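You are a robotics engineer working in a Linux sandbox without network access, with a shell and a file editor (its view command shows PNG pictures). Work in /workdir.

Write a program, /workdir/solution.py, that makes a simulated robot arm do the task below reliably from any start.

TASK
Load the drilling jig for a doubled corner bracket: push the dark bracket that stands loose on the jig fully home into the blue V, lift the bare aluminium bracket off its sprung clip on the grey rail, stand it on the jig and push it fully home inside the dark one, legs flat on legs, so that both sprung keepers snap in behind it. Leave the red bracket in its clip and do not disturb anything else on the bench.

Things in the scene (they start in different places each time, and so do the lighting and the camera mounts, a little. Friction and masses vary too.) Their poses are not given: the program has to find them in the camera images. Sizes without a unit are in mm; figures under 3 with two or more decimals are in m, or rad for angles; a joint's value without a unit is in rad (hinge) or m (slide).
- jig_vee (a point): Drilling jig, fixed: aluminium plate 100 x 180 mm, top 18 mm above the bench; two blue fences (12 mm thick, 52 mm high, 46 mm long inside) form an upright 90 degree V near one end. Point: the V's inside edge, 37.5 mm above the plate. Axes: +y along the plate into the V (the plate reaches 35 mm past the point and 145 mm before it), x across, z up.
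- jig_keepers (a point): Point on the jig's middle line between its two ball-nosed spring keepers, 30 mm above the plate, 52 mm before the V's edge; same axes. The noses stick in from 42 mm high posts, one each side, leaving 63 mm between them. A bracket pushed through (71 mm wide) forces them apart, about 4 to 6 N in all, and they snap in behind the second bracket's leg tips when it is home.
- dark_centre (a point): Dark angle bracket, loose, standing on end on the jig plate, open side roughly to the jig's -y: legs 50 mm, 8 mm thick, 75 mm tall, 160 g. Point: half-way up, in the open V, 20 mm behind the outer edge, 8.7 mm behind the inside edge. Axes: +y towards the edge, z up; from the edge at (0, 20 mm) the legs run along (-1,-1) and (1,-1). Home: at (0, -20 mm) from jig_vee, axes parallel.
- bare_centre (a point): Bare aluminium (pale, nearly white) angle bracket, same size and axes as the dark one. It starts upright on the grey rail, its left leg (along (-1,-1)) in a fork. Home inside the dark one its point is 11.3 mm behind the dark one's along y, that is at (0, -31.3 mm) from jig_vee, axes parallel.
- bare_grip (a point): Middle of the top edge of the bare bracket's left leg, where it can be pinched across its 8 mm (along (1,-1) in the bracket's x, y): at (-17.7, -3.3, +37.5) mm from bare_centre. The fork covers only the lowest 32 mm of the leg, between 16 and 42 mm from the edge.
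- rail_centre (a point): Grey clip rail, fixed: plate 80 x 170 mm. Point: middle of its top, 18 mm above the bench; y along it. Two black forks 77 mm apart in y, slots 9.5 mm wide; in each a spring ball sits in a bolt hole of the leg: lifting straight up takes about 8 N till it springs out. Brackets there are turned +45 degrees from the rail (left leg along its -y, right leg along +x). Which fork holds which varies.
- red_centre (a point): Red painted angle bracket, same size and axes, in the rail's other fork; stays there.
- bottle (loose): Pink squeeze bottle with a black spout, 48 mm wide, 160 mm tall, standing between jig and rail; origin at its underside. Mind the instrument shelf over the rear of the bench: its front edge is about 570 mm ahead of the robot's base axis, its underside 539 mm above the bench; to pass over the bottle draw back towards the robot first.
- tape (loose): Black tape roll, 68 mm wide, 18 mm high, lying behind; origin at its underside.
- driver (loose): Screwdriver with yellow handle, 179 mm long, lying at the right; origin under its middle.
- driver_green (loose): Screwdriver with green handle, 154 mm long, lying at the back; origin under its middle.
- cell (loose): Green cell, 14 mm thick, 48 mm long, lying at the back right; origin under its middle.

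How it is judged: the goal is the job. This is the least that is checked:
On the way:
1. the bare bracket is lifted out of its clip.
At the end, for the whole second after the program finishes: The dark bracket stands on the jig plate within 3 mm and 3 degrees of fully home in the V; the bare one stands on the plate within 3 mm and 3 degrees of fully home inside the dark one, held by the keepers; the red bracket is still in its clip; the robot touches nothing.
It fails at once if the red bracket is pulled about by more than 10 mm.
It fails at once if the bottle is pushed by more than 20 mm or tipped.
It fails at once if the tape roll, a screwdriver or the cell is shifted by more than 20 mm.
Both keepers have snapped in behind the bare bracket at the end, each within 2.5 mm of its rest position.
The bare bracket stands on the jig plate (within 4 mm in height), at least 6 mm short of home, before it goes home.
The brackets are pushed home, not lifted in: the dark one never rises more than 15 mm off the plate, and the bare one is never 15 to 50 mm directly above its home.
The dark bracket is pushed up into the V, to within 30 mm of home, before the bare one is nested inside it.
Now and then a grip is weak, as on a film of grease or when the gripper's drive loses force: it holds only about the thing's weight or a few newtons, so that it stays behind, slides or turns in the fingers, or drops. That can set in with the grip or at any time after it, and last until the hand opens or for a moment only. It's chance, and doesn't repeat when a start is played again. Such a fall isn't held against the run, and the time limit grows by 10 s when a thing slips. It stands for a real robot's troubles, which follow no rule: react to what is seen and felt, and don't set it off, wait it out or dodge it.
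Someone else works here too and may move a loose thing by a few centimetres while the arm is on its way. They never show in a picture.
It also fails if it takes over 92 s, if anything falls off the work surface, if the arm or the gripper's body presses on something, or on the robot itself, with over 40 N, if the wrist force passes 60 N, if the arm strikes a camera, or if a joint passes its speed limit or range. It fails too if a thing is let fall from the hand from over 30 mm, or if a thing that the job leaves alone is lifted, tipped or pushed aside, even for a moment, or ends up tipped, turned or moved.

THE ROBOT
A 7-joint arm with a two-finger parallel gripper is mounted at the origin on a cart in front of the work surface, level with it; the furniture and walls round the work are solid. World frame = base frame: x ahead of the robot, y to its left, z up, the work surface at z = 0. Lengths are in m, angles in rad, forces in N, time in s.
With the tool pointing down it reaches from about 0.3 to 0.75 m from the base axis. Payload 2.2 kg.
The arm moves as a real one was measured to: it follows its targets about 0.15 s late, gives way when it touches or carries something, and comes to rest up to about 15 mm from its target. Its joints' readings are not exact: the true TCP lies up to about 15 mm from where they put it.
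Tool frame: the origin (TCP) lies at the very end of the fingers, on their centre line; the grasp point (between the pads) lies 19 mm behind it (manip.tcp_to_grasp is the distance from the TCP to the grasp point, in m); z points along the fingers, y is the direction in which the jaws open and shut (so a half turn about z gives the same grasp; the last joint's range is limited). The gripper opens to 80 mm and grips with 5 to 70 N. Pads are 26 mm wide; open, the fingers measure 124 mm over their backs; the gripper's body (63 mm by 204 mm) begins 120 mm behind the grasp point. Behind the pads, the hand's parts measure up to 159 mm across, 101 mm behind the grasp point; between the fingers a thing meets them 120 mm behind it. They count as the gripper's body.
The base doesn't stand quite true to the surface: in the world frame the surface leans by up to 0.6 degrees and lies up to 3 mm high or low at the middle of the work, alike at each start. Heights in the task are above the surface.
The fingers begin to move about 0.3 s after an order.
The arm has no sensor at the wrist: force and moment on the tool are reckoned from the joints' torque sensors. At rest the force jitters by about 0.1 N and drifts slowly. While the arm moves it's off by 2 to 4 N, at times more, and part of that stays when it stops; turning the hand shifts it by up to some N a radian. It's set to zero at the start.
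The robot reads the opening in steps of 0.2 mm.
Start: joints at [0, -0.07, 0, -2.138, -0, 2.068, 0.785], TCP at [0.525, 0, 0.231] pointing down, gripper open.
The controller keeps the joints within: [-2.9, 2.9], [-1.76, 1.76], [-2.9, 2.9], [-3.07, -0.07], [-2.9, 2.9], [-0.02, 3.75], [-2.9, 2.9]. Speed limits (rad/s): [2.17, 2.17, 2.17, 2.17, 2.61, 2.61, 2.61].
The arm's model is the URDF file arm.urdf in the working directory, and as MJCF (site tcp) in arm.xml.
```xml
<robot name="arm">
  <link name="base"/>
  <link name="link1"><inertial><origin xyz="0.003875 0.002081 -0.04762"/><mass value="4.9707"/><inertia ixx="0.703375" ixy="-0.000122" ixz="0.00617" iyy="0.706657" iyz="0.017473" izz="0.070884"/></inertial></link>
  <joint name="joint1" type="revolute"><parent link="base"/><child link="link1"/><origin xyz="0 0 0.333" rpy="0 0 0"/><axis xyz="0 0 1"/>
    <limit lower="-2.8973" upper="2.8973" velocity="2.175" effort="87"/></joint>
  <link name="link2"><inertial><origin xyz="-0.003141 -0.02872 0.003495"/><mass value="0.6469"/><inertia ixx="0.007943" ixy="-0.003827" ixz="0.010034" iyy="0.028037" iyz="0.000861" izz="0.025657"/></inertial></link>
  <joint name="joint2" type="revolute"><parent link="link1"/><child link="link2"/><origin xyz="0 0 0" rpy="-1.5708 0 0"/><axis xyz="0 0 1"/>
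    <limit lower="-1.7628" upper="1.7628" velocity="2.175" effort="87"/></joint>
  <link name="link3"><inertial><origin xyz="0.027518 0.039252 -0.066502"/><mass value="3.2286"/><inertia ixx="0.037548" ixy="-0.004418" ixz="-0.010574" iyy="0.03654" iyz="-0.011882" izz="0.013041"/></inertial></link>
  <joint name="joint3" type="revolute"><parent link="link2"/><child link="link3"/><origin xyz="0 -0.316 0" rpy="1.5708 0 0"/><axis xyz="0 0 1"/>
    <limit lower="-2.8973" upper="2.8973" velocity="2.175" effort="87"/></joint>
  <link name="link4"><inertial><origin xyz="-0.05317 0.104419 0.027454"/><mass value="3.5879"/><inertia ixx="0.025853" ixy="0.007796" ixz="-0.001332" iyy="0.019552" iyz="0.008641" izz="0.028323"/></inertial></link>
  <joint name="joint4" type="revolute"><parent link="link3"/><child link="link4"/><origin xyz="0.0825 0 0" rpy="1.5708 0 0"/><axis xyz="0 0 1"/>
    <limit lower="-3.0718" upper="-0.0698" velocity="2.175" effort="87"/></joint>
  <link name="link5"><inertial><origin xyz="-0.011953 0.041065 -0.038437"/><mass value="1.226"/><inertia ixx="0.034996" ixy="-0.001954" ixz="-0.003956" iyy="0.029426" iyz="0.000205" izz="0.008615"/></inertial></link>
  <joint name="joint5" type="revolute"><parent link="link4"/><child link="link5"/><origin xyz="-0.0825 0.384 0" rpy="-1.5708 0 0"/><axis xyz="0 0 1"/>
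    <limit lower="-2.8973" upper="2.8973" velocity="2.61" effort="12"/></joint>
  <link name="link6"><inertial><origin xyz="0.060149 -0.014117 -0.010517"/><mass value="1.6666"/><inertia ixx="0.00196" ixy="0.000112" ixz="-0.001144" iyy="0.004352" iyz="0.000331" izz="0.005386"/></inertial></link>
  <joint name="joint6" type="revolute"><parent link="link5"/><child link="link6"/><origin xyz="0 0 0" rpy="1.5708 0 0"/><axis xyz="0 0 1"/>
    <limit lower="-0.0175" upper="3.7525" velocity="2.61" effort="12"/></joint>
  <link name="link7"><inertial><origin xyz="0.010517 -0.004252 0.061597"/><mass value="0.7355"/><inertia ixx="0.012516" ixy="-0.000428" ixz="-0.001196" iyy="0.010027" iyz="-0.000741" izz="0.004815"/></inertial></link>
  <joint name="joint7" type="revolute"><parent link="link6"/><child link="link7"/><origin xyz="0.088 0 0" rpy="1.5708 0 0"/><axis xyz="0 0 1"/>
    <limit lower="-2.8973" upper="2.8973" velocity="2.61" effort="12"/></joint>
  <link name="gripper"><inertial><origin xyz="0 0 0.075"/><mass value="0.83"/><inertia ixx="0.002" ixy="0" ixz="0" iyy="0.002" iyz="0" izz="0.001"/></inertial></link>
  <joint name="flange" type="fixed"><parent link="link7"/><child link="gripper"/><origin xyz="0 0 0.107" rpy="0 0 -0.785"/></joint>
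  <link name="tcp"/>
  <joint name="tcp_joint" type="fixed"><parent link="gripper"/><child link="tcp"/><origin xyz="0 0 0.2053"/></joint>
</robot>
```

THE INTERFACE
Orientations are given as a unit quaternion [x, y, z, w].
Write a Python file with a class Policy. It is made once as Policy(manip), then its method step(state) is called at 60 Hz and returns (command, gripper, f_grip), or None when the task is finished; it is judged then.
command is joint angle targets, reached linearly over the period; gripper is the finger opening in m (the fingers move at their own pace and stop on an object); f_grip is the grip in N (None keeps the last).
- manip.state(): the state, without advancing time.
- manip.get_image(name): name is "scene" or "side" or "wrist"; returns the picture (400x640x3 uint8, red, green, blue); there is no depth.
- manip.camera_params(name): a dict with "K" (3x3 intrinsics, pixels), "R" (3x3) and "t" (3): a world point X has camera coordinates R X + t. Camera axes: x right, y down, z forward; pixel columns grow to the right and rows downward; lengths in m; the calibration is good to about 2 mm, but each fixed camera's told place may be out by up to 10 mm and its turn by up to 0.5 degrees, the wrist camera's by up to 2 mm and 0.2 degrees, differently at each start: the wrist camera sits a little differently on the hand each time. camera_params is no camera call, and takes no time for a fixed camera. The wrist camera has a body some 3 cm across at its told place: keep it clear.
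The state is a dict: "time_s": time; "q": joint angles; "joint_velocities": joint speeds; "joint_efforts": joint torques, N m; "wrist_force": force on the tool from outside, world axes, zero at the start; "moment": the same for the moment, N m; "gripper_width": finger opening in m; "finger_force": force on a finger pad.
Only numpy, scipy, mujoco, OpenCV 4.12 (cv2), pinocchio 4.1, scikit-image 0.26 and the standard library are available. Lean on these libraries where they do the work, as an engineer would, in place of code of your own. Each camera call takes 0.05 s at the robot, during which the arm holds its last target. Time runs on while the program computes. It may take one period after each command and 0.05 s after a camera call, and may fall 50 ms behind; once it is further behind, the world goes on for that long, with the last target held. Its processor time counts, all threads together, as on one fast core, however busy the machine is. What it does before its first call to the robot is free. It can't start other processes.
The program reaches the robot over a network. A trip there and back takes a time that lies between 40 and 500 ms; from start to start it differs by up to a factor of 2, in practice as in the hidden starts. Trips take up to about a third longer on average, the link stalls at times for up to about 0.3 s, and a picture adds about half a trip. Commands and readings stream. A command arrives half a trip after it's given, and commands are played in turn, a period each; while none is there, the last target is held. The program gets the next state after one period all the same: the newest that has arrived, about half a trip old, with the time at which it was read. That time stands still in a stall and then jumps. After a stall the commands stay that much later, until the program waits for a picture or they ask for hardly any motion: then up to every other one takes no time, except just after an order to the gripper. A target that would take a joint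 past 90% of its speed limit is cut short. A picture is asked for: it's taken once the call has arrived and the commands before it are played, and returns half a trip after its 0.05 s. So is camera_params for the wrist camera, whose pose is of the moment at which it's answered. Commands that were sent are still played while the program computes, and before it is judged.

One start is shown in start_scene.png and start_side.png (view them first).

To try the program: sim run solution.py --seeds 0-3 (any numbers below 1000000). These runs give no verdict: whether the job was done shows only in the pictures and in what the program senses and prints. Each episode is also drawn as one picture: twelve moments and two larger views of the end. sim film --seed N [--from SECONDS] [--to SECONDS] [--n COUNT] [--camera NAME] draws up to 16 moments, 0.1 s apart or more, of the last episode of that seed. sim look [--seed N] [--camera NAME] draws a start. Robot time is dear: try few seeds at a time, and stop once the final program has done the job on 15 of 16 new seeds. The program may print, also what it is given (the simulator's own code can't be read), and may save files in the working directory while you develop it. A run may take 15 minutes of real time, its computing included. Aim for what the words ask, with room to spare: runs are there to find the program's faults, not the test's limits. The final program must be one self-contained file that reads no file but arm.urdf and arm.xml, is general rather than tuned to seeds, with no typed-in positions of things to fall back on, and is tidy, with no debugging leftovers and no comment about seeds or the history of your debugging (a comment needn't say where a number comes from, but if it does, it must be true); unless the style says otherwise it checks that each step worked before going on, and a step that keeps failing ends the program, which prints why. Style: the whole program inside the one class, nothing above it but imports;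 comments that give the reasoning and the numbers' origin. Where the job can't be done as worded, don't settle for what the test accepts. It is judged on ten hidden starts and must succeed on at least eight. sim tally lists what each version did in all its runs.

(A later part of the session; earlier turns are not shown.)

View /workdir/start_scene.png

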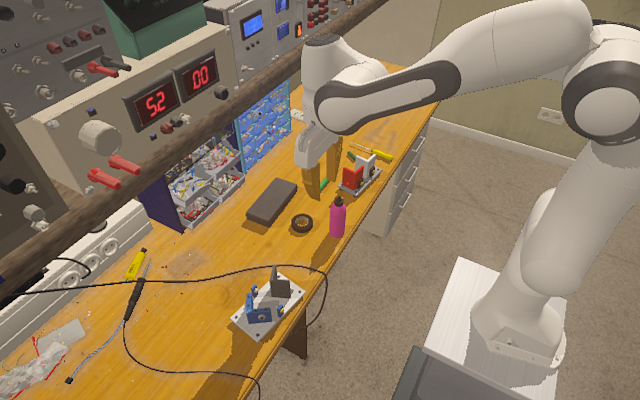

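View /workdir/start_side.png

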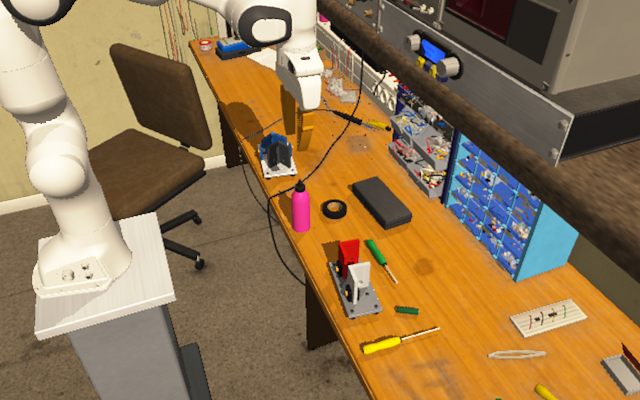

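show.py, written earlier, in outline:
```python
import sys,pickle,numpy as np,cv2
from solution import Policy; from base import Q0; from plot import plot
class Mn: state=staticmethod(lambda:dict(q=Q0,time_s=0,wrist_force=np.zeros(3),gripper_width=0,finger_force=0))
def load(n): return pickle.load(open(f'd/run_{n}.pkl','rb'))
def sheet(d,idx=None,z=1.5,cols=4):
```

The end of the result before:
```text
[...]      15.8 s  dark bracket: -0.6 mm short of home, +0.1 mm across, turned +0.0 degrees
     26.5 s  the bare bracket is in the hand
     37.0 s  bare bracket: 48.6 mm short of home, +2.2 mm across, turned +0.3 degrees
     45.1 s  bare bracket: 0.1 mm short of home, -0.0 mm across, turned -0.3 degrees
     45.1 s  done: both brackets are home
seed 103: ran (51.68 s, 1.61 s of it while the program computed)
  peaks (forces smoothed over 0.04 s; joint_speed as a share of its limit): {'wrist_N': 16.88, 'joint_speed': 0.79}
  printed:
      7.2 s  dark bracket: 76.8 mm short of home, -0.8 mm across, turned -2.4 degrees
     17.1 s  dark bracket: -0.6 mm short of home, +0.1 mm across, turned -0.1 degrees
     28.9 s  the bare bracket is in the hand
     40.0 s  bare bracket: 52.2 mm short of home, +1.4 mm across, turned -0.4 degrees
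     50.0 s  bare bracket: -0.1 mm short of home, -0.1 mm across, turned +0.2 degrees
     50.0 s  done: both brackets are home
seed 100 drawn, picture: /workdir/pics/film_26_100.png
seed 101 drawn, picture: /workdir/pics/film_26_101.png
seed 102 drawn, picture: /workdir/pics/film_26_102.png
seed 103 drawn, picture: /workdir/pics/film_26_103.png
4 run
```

```bash
cd /workdir; sim run solution.py --seeds 104-109
```

View /workdir/pics/film_26_100.png

```text
seed 104: ran (58.3 s, 1.82 s of it while the program computed)
  peaks (forces smoothed over 0.04 s; joint_speed as a share of its limit): {'wrist_N': 17.92, 'joint_speed': 0.67}
  printed:
      5.6 s  dark bracket: 85.9 mm short of home, +3.0 mm across, turned +10.3 degrees
     15.5 s  dark bracket: -0.6 mm short of home, +0.2 mm across, turned -0.0 degrees
     27.4 s  the bare bracket has stayed behind or got away; looking for it
     36.8 s  the bare bracket is in the hand
     47.4 s  bare bracket: 54.3 mm short of home, +4.4 mm across, turned -1.5 degrees
     56.6 s  bare bracket: 0.1 mm short of home, +0.1 mm across, turned -0.2 degrees
     56.6 s  done: both brackets are home
seed 105: ran (49.8 s, 1.71 s of it while the program computed)
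  peaks (forces smoothed over 0.04 s; joint_speed as a share of its limit): {'wrist_N': 18.81, 'joint_speed': 0.65}
  printed:
      5.7 s  dark bracket: 74.9 mm short of home, -2.3 mm across, turned -12.1 degrees
     15.6 s  dark bracket: -0.6 mm short of home, +0.1 mm across, turned +0.1 degrees
     27.7 s  the bare bracket is in the hand
     39.1 s  bare bracket: 54.1 mm short of home, +5.7 mm across, turned -0.2 degrees
     48.1 s  bare bracket: 0.3 mm short of home, +0.2 mm across, turned -0.3 degrees
     48.1 s  done: both brackets are home
seed 106: ran (54.9 s, 1.77 s of it while the program computed)
  peaks (forces smoothed over 0.04 s; joint_speed as a share of its limit): {'wrist_N': 19.42, 'joint_speed': 0.79}
  printed:
      7.1 s  dark bracket: 73.3 mm short of home, -4.3 mm across, turned +19.4 degrees
     18.0 s  dark bracket: -0.3 mm short of home, +0.0 mm across, turned +0.1 degrees
     31.7 s  the bare bracket is in the hand
     43.6 s  bare bracket: 55.7 mm short of home, -1.1 mm across, turned -0.7 degrees
     53.2 s  bare bracket: 0.0 mm short of home, +0.0 mm across, turned -0.0 degrees
     53.2 s  done: both brackets are home
seed 107: ran (51.74 s, 1.82 s of it while the program computed)
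  peaks (forces smoothed over 0.04 s; joint_speed as a share of its limit): {'wrist_N': 15.34, 'joint_speed': 0.65}
  printed:
      6.5 s  dark bracket: 81.9 mm short of home, +3.0 mm across, turned -18.3 degrees
     16.4 s  dark bracket: -0.6 mm short of home, +0.2 mm across, turned +0.3 degrees
     29.2 s  the bare bracket is in the hand
     41.1 s  bare bracket: 55.1 mm short of home, +3.4 mm across, turned -1.2 degrees
     50.0 s  bare bracket: 0.0 mm short of home, -0.1 mm across, turned +0.1 degrees
     50.0 s  done: both brackets are home
seed 108: ran (49.48 s, 1.56 s of it while the program computed)
  peaks (forces smoothed over 0.04 s; joint_speed as a share of its limit): {'wrist_N': 18.7, 'joint_speed': 0.66}
  printed:
      5.9 s  dark bracket: 75.7 mm short of home, +1.2 mm across, turned -3.6 degrees
     15.5 s  dark bracket: -0.7 mm short of home, -0.0 mm across, turned +0.1 degrees
     27.8 s  the bare bracket is in the hand
     39.2 s  bare bracket: 52.5 mm short of home, +2.3 mm across, turned +0.2 degrees
     47.8 s  bare bracket: 0.2 mm short of home, -0.0 mm across, turned -0.2 degrees
     47.8 s  done: both brackets are home
seed 109: ran (71.36 s, 1.72 s of it while the program computed)
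  peaks (forces smoothed over 0.04 s; joint_speed as a share of its limit): {'wrist_N': 19.6, 'joint_speed': 0.79}
  printed:
      6.2 s  dark bracket: 65.4 mm short of home, +5.1 mm across, turned +6.9 degrees
     16.7 s  dark bracket: -0.8 mm short of home, +0.1 mm across, turned +0.0 degrees
     28.9 s  the bare bracket has stayed behind or got away; looking for it
     38.0 s  the bare bracket has stayed behind or got away; looking for it
     46.8 s  the bare bracket is in the hand
     59.7 s  bare bracket: 51.4 mm short of home, +0.4 mm across, turned +0.2 degrees
     69.7 s  bare bracket: -0.0 mm short of home, -0.0 mm across, turned -0.0 degrees
     69.7 s  done: both brackets are home
seed 104 drawn, picture: /workdir/pics/film_32_104.png
seed 105 drawn, picture: /workdir/pics/film_32_105.png
seed 106 drawn, picture: /workdir/pics/film_32_106.png
seed 107 drawn, picture: /workdir/pics/film_32_107.png
seed 108 drawn, picture: /workdir/pics/film_32_108.png
seed 109 drawn, picture: /workdir/pics/film_32_109.png
6 run
```

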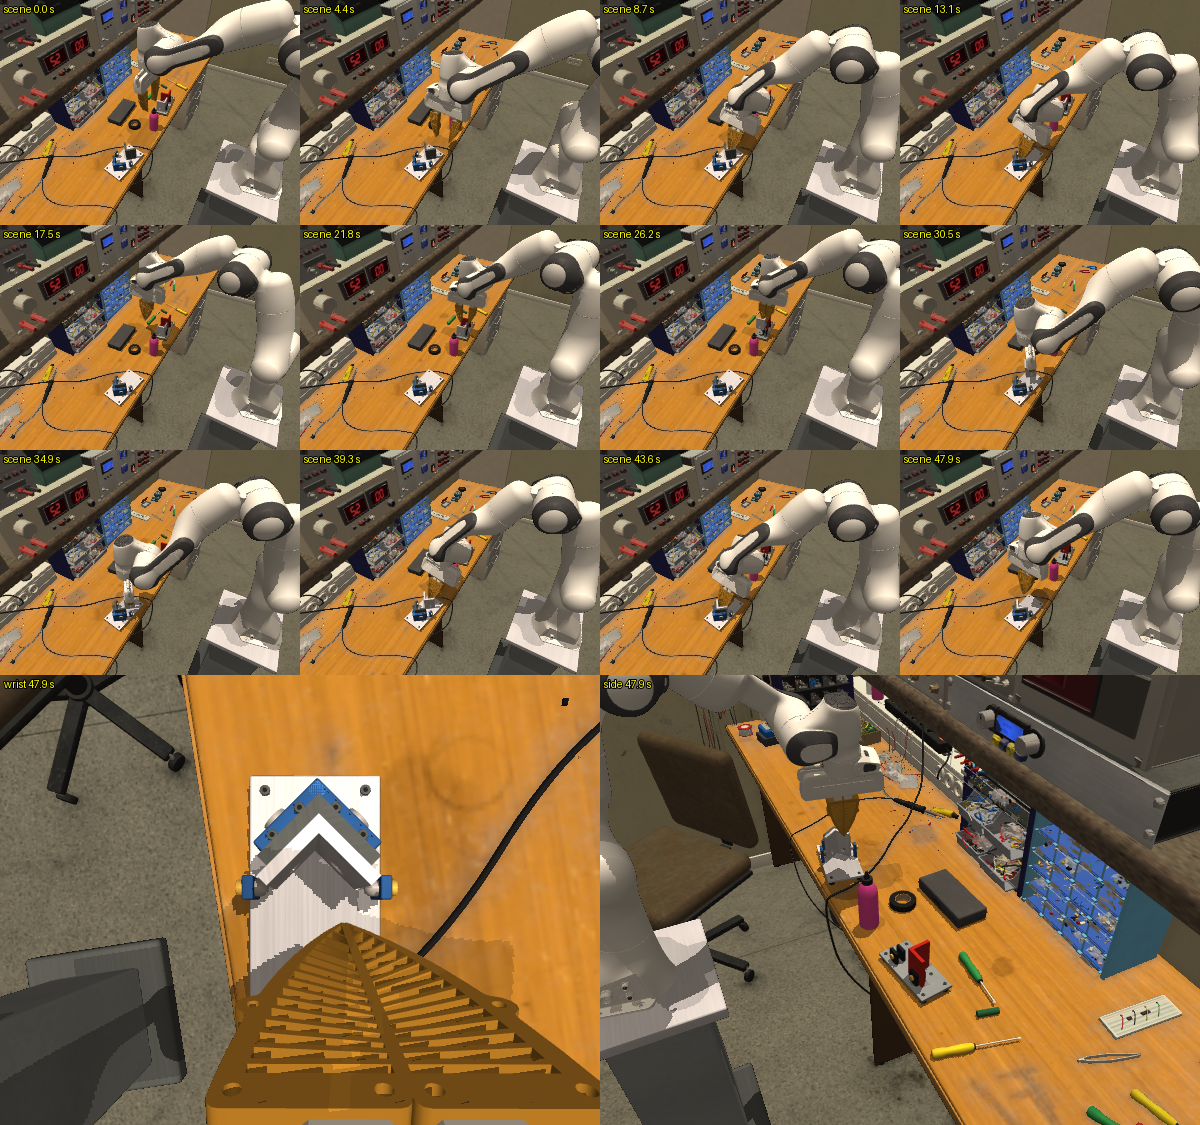

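```bash
cd /workdir; sim film --seed 104 --from 23.5 --to 28 --n 8 --camera wrist; sim film --seed 109 --from 25 --to 39 --n 16 --camera wrist; ls -t pics | head -3
```

```text
picture: /workdir/pics/part_1_104.png
picture: /workdir/pics/part_2_109.png
part_2_109.png
part_1_104.png
film_32_109.png
```

View /workdir/pics/part_1_104.png

View /workdir/pics/part_2_109.png

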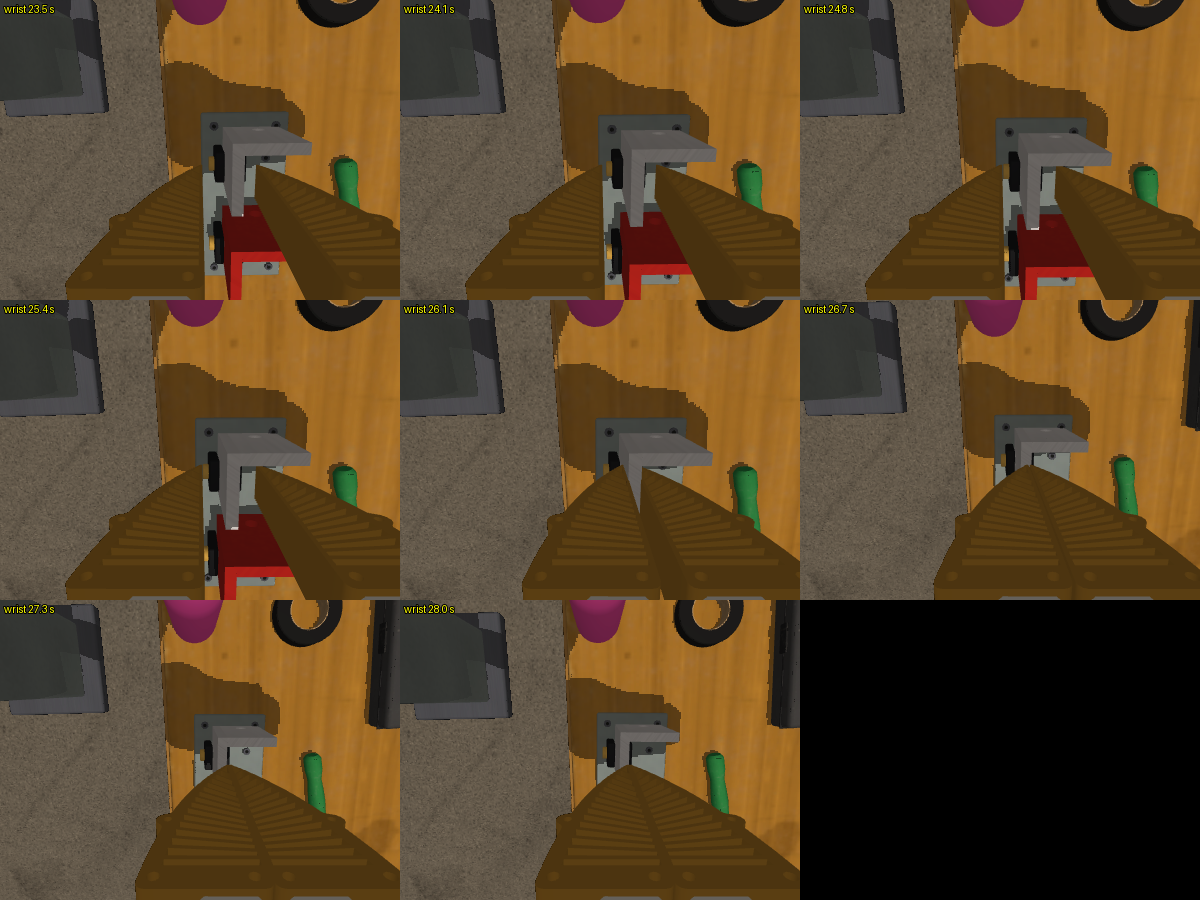

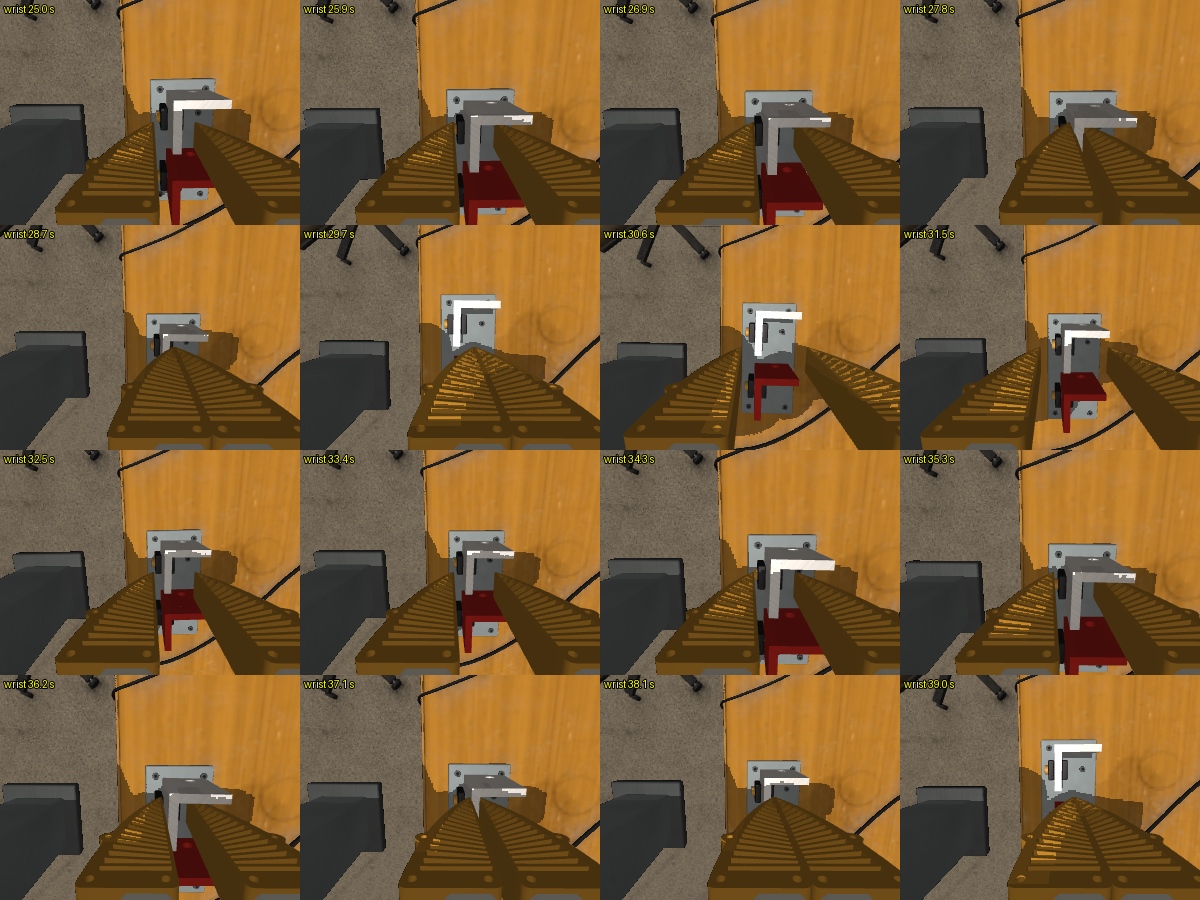

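```bash
cd /workdir; sim run solution.py --seeds 110-115; sim tally
```

```text
seed 110: ran (49.66 s, 1.68 s of it while the program computed)
  peaks (forces smoothed over 0.04 s; joint_speed as a share of its limit): {'wrist_N': 16.77, 'joint_speed': 0.75}
  printed:
      6.1 s  dark bracket: 75.7 mm short of home, -0.7 mm across, turned -17.5 degrees
     16.6 s  dark bracket: -0.8 mm short of home, +0.2 mm across, turned +0.1 degrees
     28.2 s  the bare bracket is in the hand
     39.1 s  bare bracket: 51.3 mm short of home, +1.2 mm across, turned -0.3 degrees
     48.0 s  bare bracket: 0.0 mm short of home, -0.0 mm across, turned -0.2 degrees
     48.0 s  done: both brackets are home
seed 111: ran (45.88 s, 1.71 s of it while the program computed)
  peaks (forces smoothed over 0.04 s; joint_speed as a share of its limit): {'wrist_N': 18.27, 'joint_speed': 0.65}
  printed:
      5.8 s  dark bracket: 79.9 mm short of home, -2.6 mm across, turned -16.9 degrees
     15.3 s  dark bracket: -0.2 mm short of home, -0.1 mm across, turned +0.2 degrees
     25.4 s  the bare bracket is in the hand
     35.9 s  bare bracket: 53.2 mm short of home, +1.5 mm across, turned +0.0 degrees
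     44.2 s  bare bracket: -0.0 mm short of home, +0.0 mm across, turned +0.1 degrees
     44.2 s  done: both brackets are home
seed 112: ran (50.62 s, 1.55 s of it while the program computed)
  peaks (forces smoothed over 0.04 s; joint_speed as a share of its limit): {'wrist_N': 17.62, 'joint_speed': 0.66}
  printed:
      5.6 s  dark bracket: 86.1 mm short of home, +2.6 mm across, turned +18.8 degrees
     15.8 s  dark bracket: -0.5 mm short of home, -0.1 mm across, turned +0.0 degrees
     28.1 s  the bare bracket is in the hand
     40.1 s  bare bracket: 50.4 mm short of home, +2.1 mm across, turned +0.8 degrees
     49.0 s  bare bracket: 0.0 mm short of home, -0.1 mm across, turned +0.1 degrees
     49.0 s  done: both brackets are home
seed 113: ran (55.4 s, 1.82 s of it while the program computed)
  peaks (forces smoothed over 0.04 s; joint_speed as a share of its limit): {'wrist_N': 14.9, 'joint_speed': 0.64}
  printed:
      6.1 s  dark bracket: 76.2 mm short of home, +1.9 mm across, turned -8.5 degrees
     15.3 s  dark bracket: -0.9 mm short of home, +0.1 mm across, turned -0.1 degrees
     25.2 s  the bare bracket has stayed behind or got away; looking for it
     34.6 s  the bare bracket is in the hand
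     44.8 s  bare bracket: 48.8 mm short of home, +4.3 mm across, turned +0.2 degrees
     53.7 s  bare bracket: 0.1 mm short of home, -0.0 mm across, turned -0.1 degrees
     53.7 s  done: both brackets are home
seed 114: ran (50.12 s, 1.58 s of it while the program computed)
  peaks (forces smoothed over 0.04 s; joint_speed as a share of its limit): {'wrist_N': 15.82, 'joint_speed': 0.76}
  printed:
      6.0 s  dark bracket: 86.1 mm short of home, -2.7 mm across, turned +17.5 degrees
     16.0 s  dark bracket: -0.7 mm short of home, +0.1 mm across, turned +0.2 degrees
     28.0 s  the bare bracket is in the hand
     39.4 s  bare bracket: 54.5 mm short of home, -0.8 mm across, turned -0.4 degrees
     48.4 s  bare bracket: 0.0 mm short of home, +0.0 mm across, turned -0.3 degrees
     48.4 s  done: both brackets are home
seed 115: ran (49.93 s, 1.72 s of it while the program computed)
  peaks (forces smoothed over 0.04 s; joint_speed as a share of its limit): {'wrist_N': 18.06, 'joint_speed': 0.79}
  printed:
      6.2 s  dark bracket: 83.6 mm short of home, -0.8 mm across, turned -1.5 degrees
     16.2 s  dark bracket: -0.9 mm short of home, -0.1 mm across, turned +0.0 degrees
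     27.9 s  the bare bracket is in the hand
     39.2 s  bare bracket: 52.5 mm short of home, +0.4 mm across, turned +0.2 degrees
     48.2 s  bare bracket: 0.1 mm short of home, -0.1 mm across, turned +0.0 degrees
     48.2 s  done: both brackets are home
seed 110 drawn, picture: /workdir/pics/film_38_110.png
seed 111 drawn, picture: /workdir/pics/film_38_111.png
seed 112 drawn, picture: /workdir/pics/film_38_112.png
seed 113 drawn, picture: /workdir/pics/film_38_113.png
seed 114 drawn, picture: /workdir/pics/film_38_114.png
seed 115 drawn, picture: /workdir/pics/film_38_115.png
6 run
version 1, probe0.py: 2 runs, on seeds 0-1; peak wrist force 0 N, highest fall 0 mm, largest shift of a thing to be left alone 0 mm
version 2, probe1.py: 2 runs, on seeds 0-1; peak wrist force 2 N, highest fall 0 mm, largest shift of a thing to be left alone 0 mm
version 3, dev.py: 1 runs, on seeds 0; peak wrist force 23 N, highest fall 0 mm, largest shift of a thing to be left alone 0 mm
version 4, dev.py: 2 runs, on seeds 0-1; peak wrist force 16 N, highest fall 1 mm, largest shift of a thing to be left alone 0 mm
version 5, dev.py: 4 runs, on seeds 1-4; peak wrist force 18 N, highest fall 1 mm, largest shift of a thing to be left alone 0 mm
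version 6, dev.py: 8 runs, on seeds 5-12; peak wrist force 17 N, highest fall 0 mm, largest shift of a thing to be left alone 0 mm
version 7, f_stay.py: 1 runs, on seeds 13; peak wrist force 14 N, highest fall 0 mm, largest shift of a thing to be left alone 0 mm
version 8, f_drop.py: 1 runs, on seeds 14; peak wrist force 16 N, highest fall 1 mm, largest shift of a thing to be left alone 0 mm
version 9, f_swing20.py: 1 runs, on seeds 16; peak wrist force 14 N, highest fall 0 mm, largest shift of a thing to be left alone 5 mm
version 10, solution.py as it stands: 16 runs, on seeds 100-115; peak wrist force 21 N, highest fall 0 mm, largest shift of a thing to be left alone 0 mm
```

```bash
cd /workdir; sim film --seed 16 --from 26 --to 33 --n 16 --camera wrist; python -c "
import cv2,glob,numpy as np
o=[]
for s in range(100,116):
    im=cv2.imread(glob.glob(f'pics/film_*_{s}.png')[0]); c=cv2.resize(im[745:935,220:410],None,fx=2,fy=2,interpolation=cv2.INTER_CUBIC); cv2.putText(c,str(s),(5,25),0,.8,(255,255,255),2); o.append(c)
cv2.imwrite('m.png',np.vstack([np.hstack(o[i:i+4]) for i in range(0,16,4)]))
from show import *; curves(load(2647515),24,36)"
```

View /workdir/m.png

View /workdir/pics/part_3_16.png

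View /workdir/m1.png

```text
picture: /workdir/pics/part_3_16.png
```

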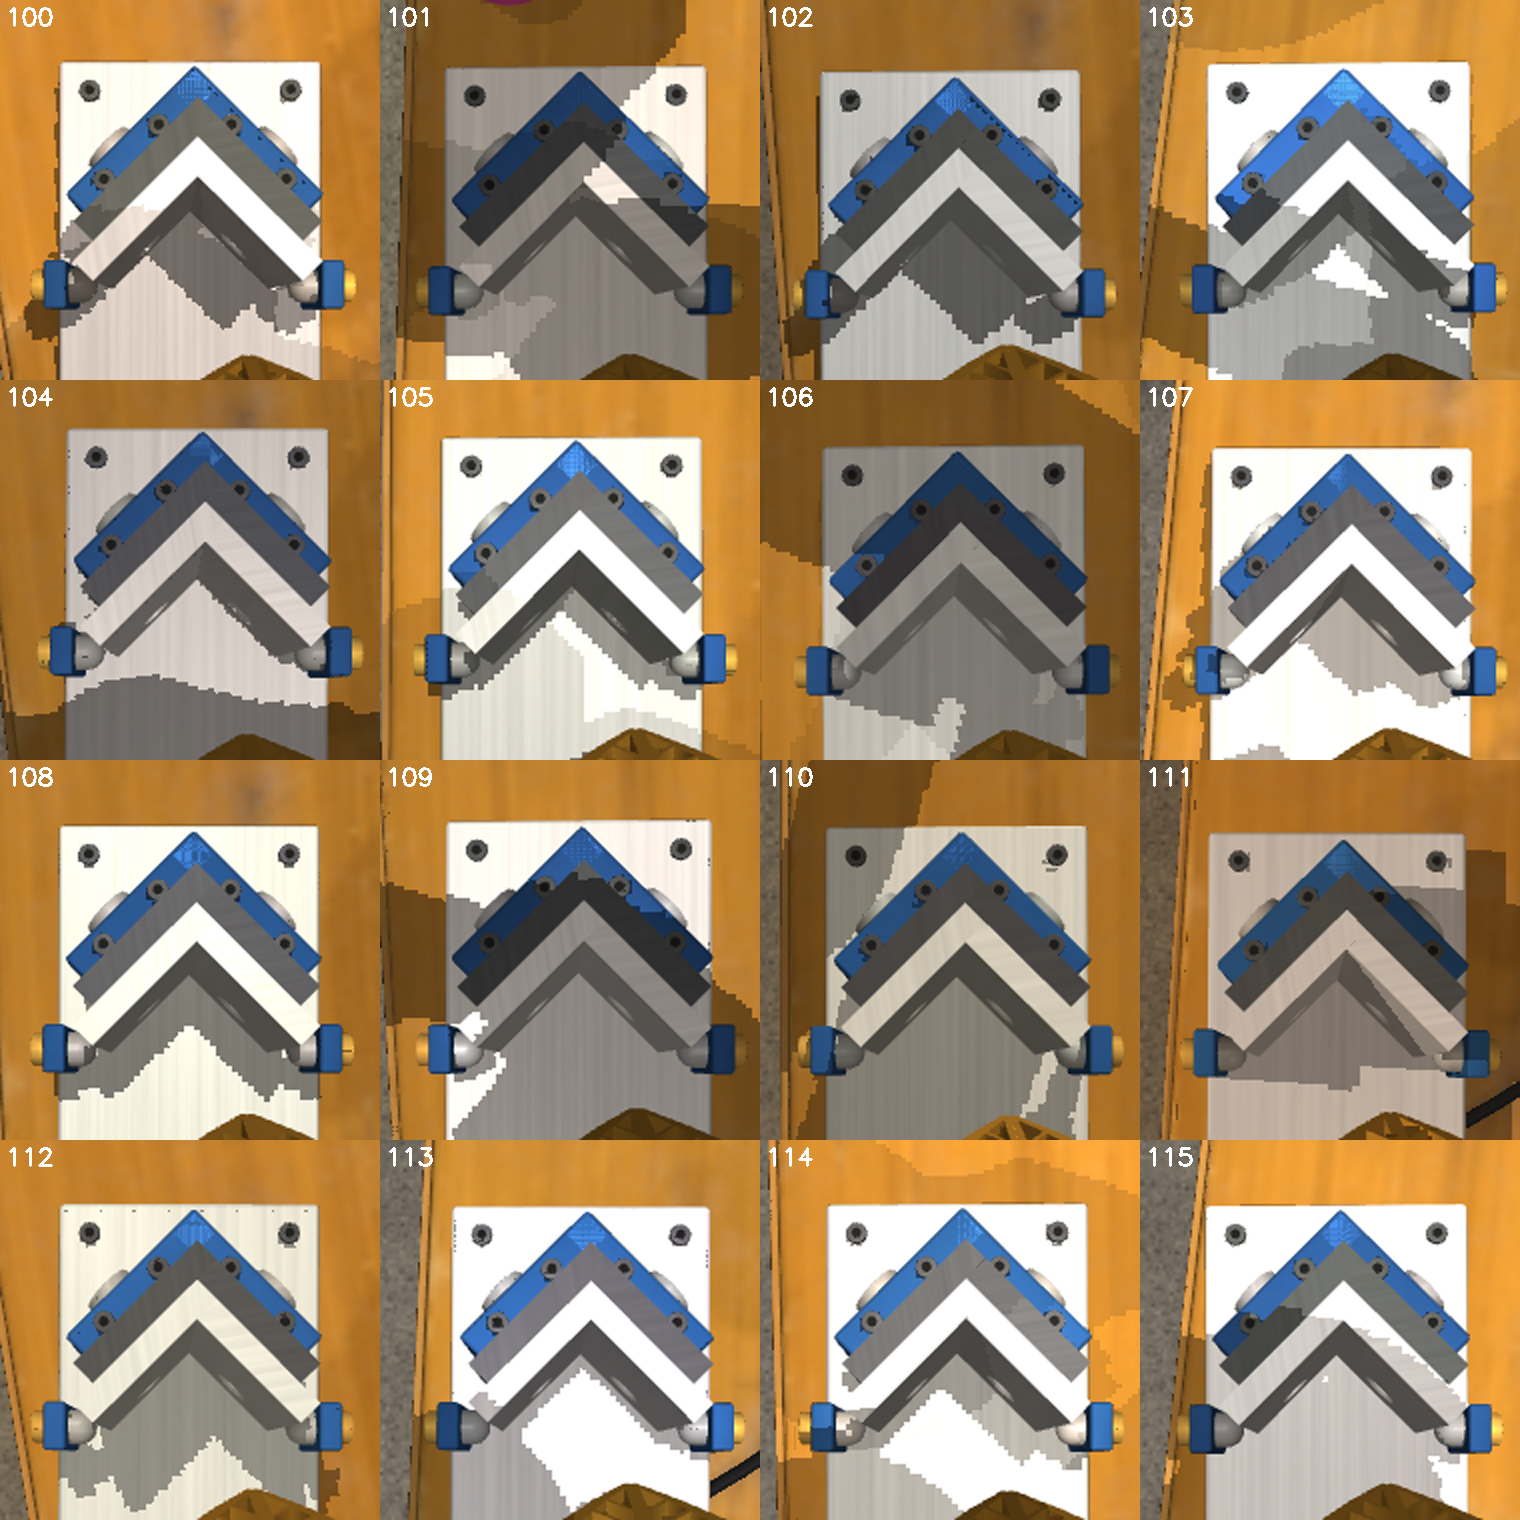

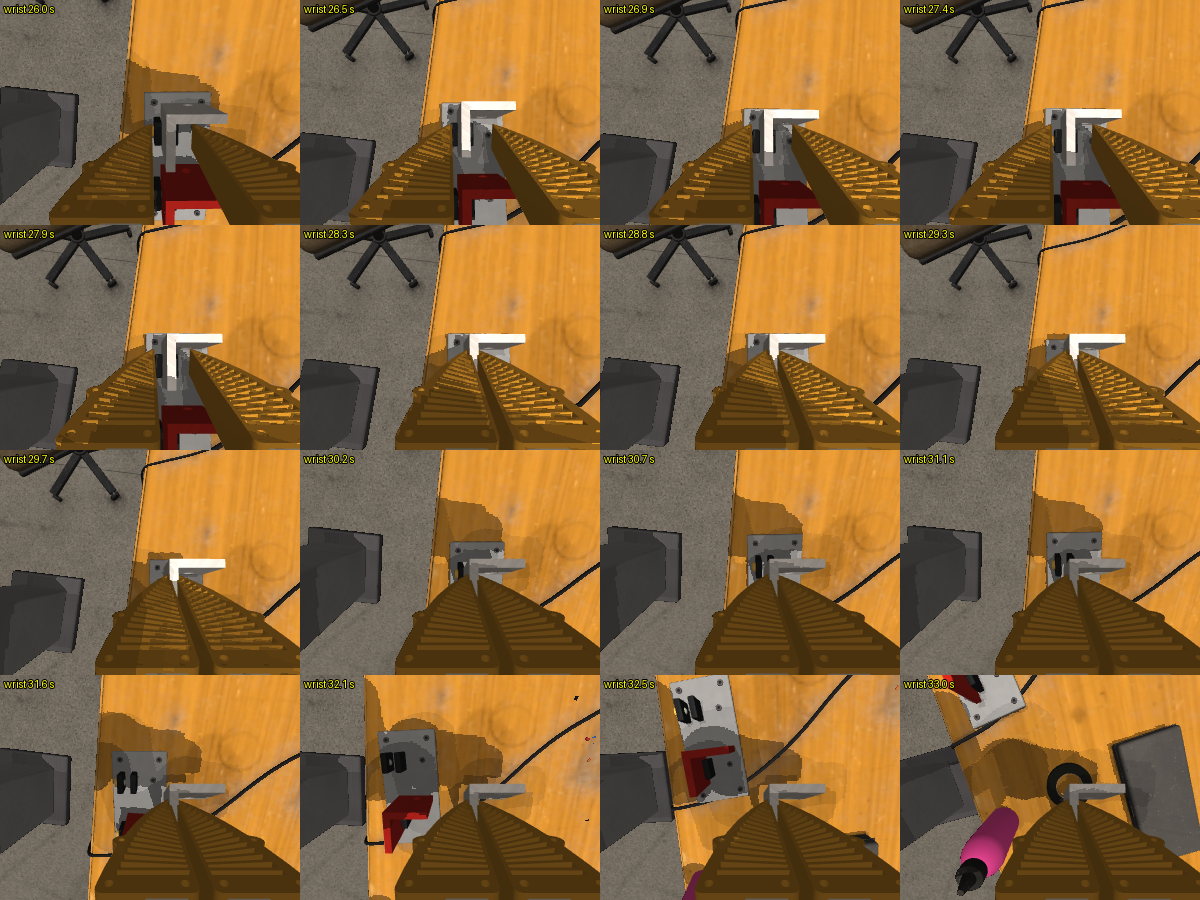

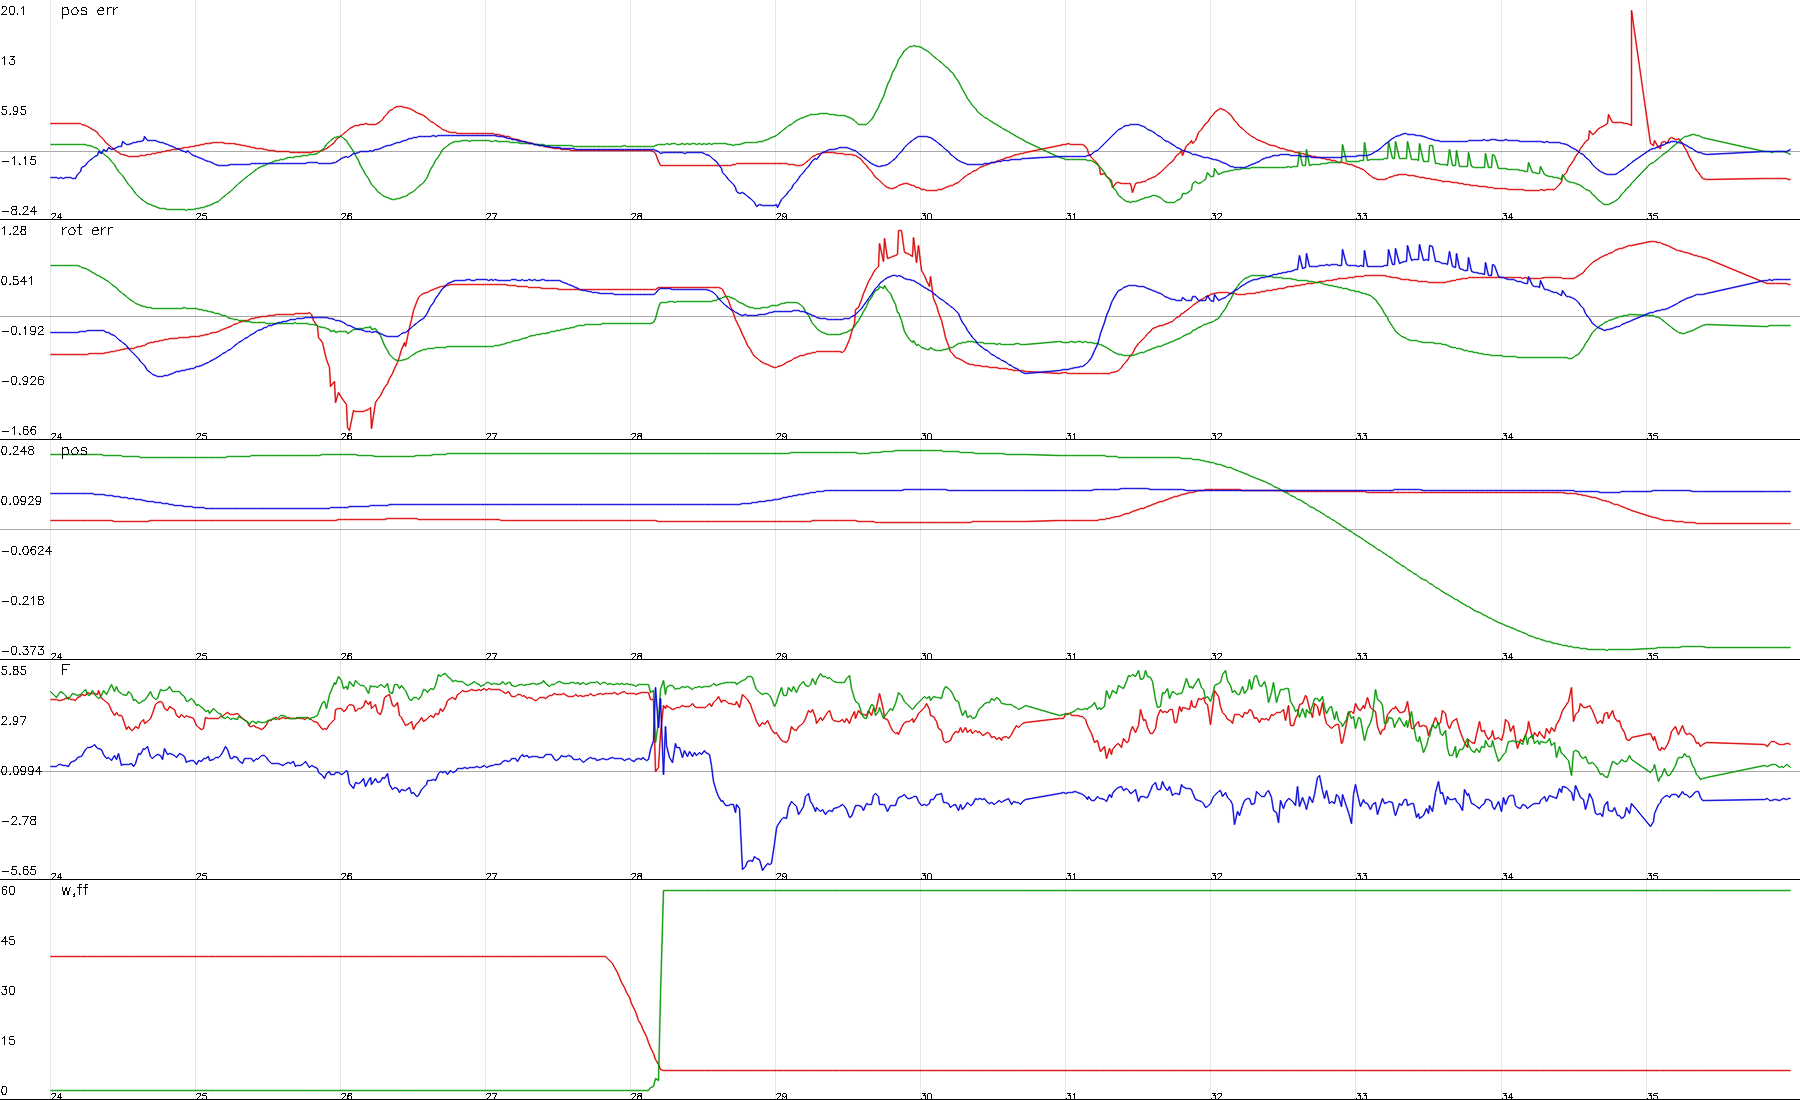

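```bash
cd /workdir; python -c "
from show import *
d=load(2647515); V=[(t,a[0]) for t,a in d['views'] if len(a)<4][1::2]; print([t for t,_ in V])
o=[]
for t,im in V:
    c=cv2.resize(im[110:380,240:470,::-1],None,fx=2,fy=2); o.append(c)
df=[cv2.resize((np.abs(im.astype(int)-V[0][1]).max(2)*3).clip(0,255).astype('u1')[110:380,240:470],None,fx=2,fy=2) for t,im in V]
cv2.imwrite('m.png',np.vstack([np.hstack(o),np.hstack([cv2.cvtColor(x,8) for x in df])]))"
```

View /workdir/m.png

```text
[0.0, 3.9, 6.7667, 16.6083, 42.925]
```

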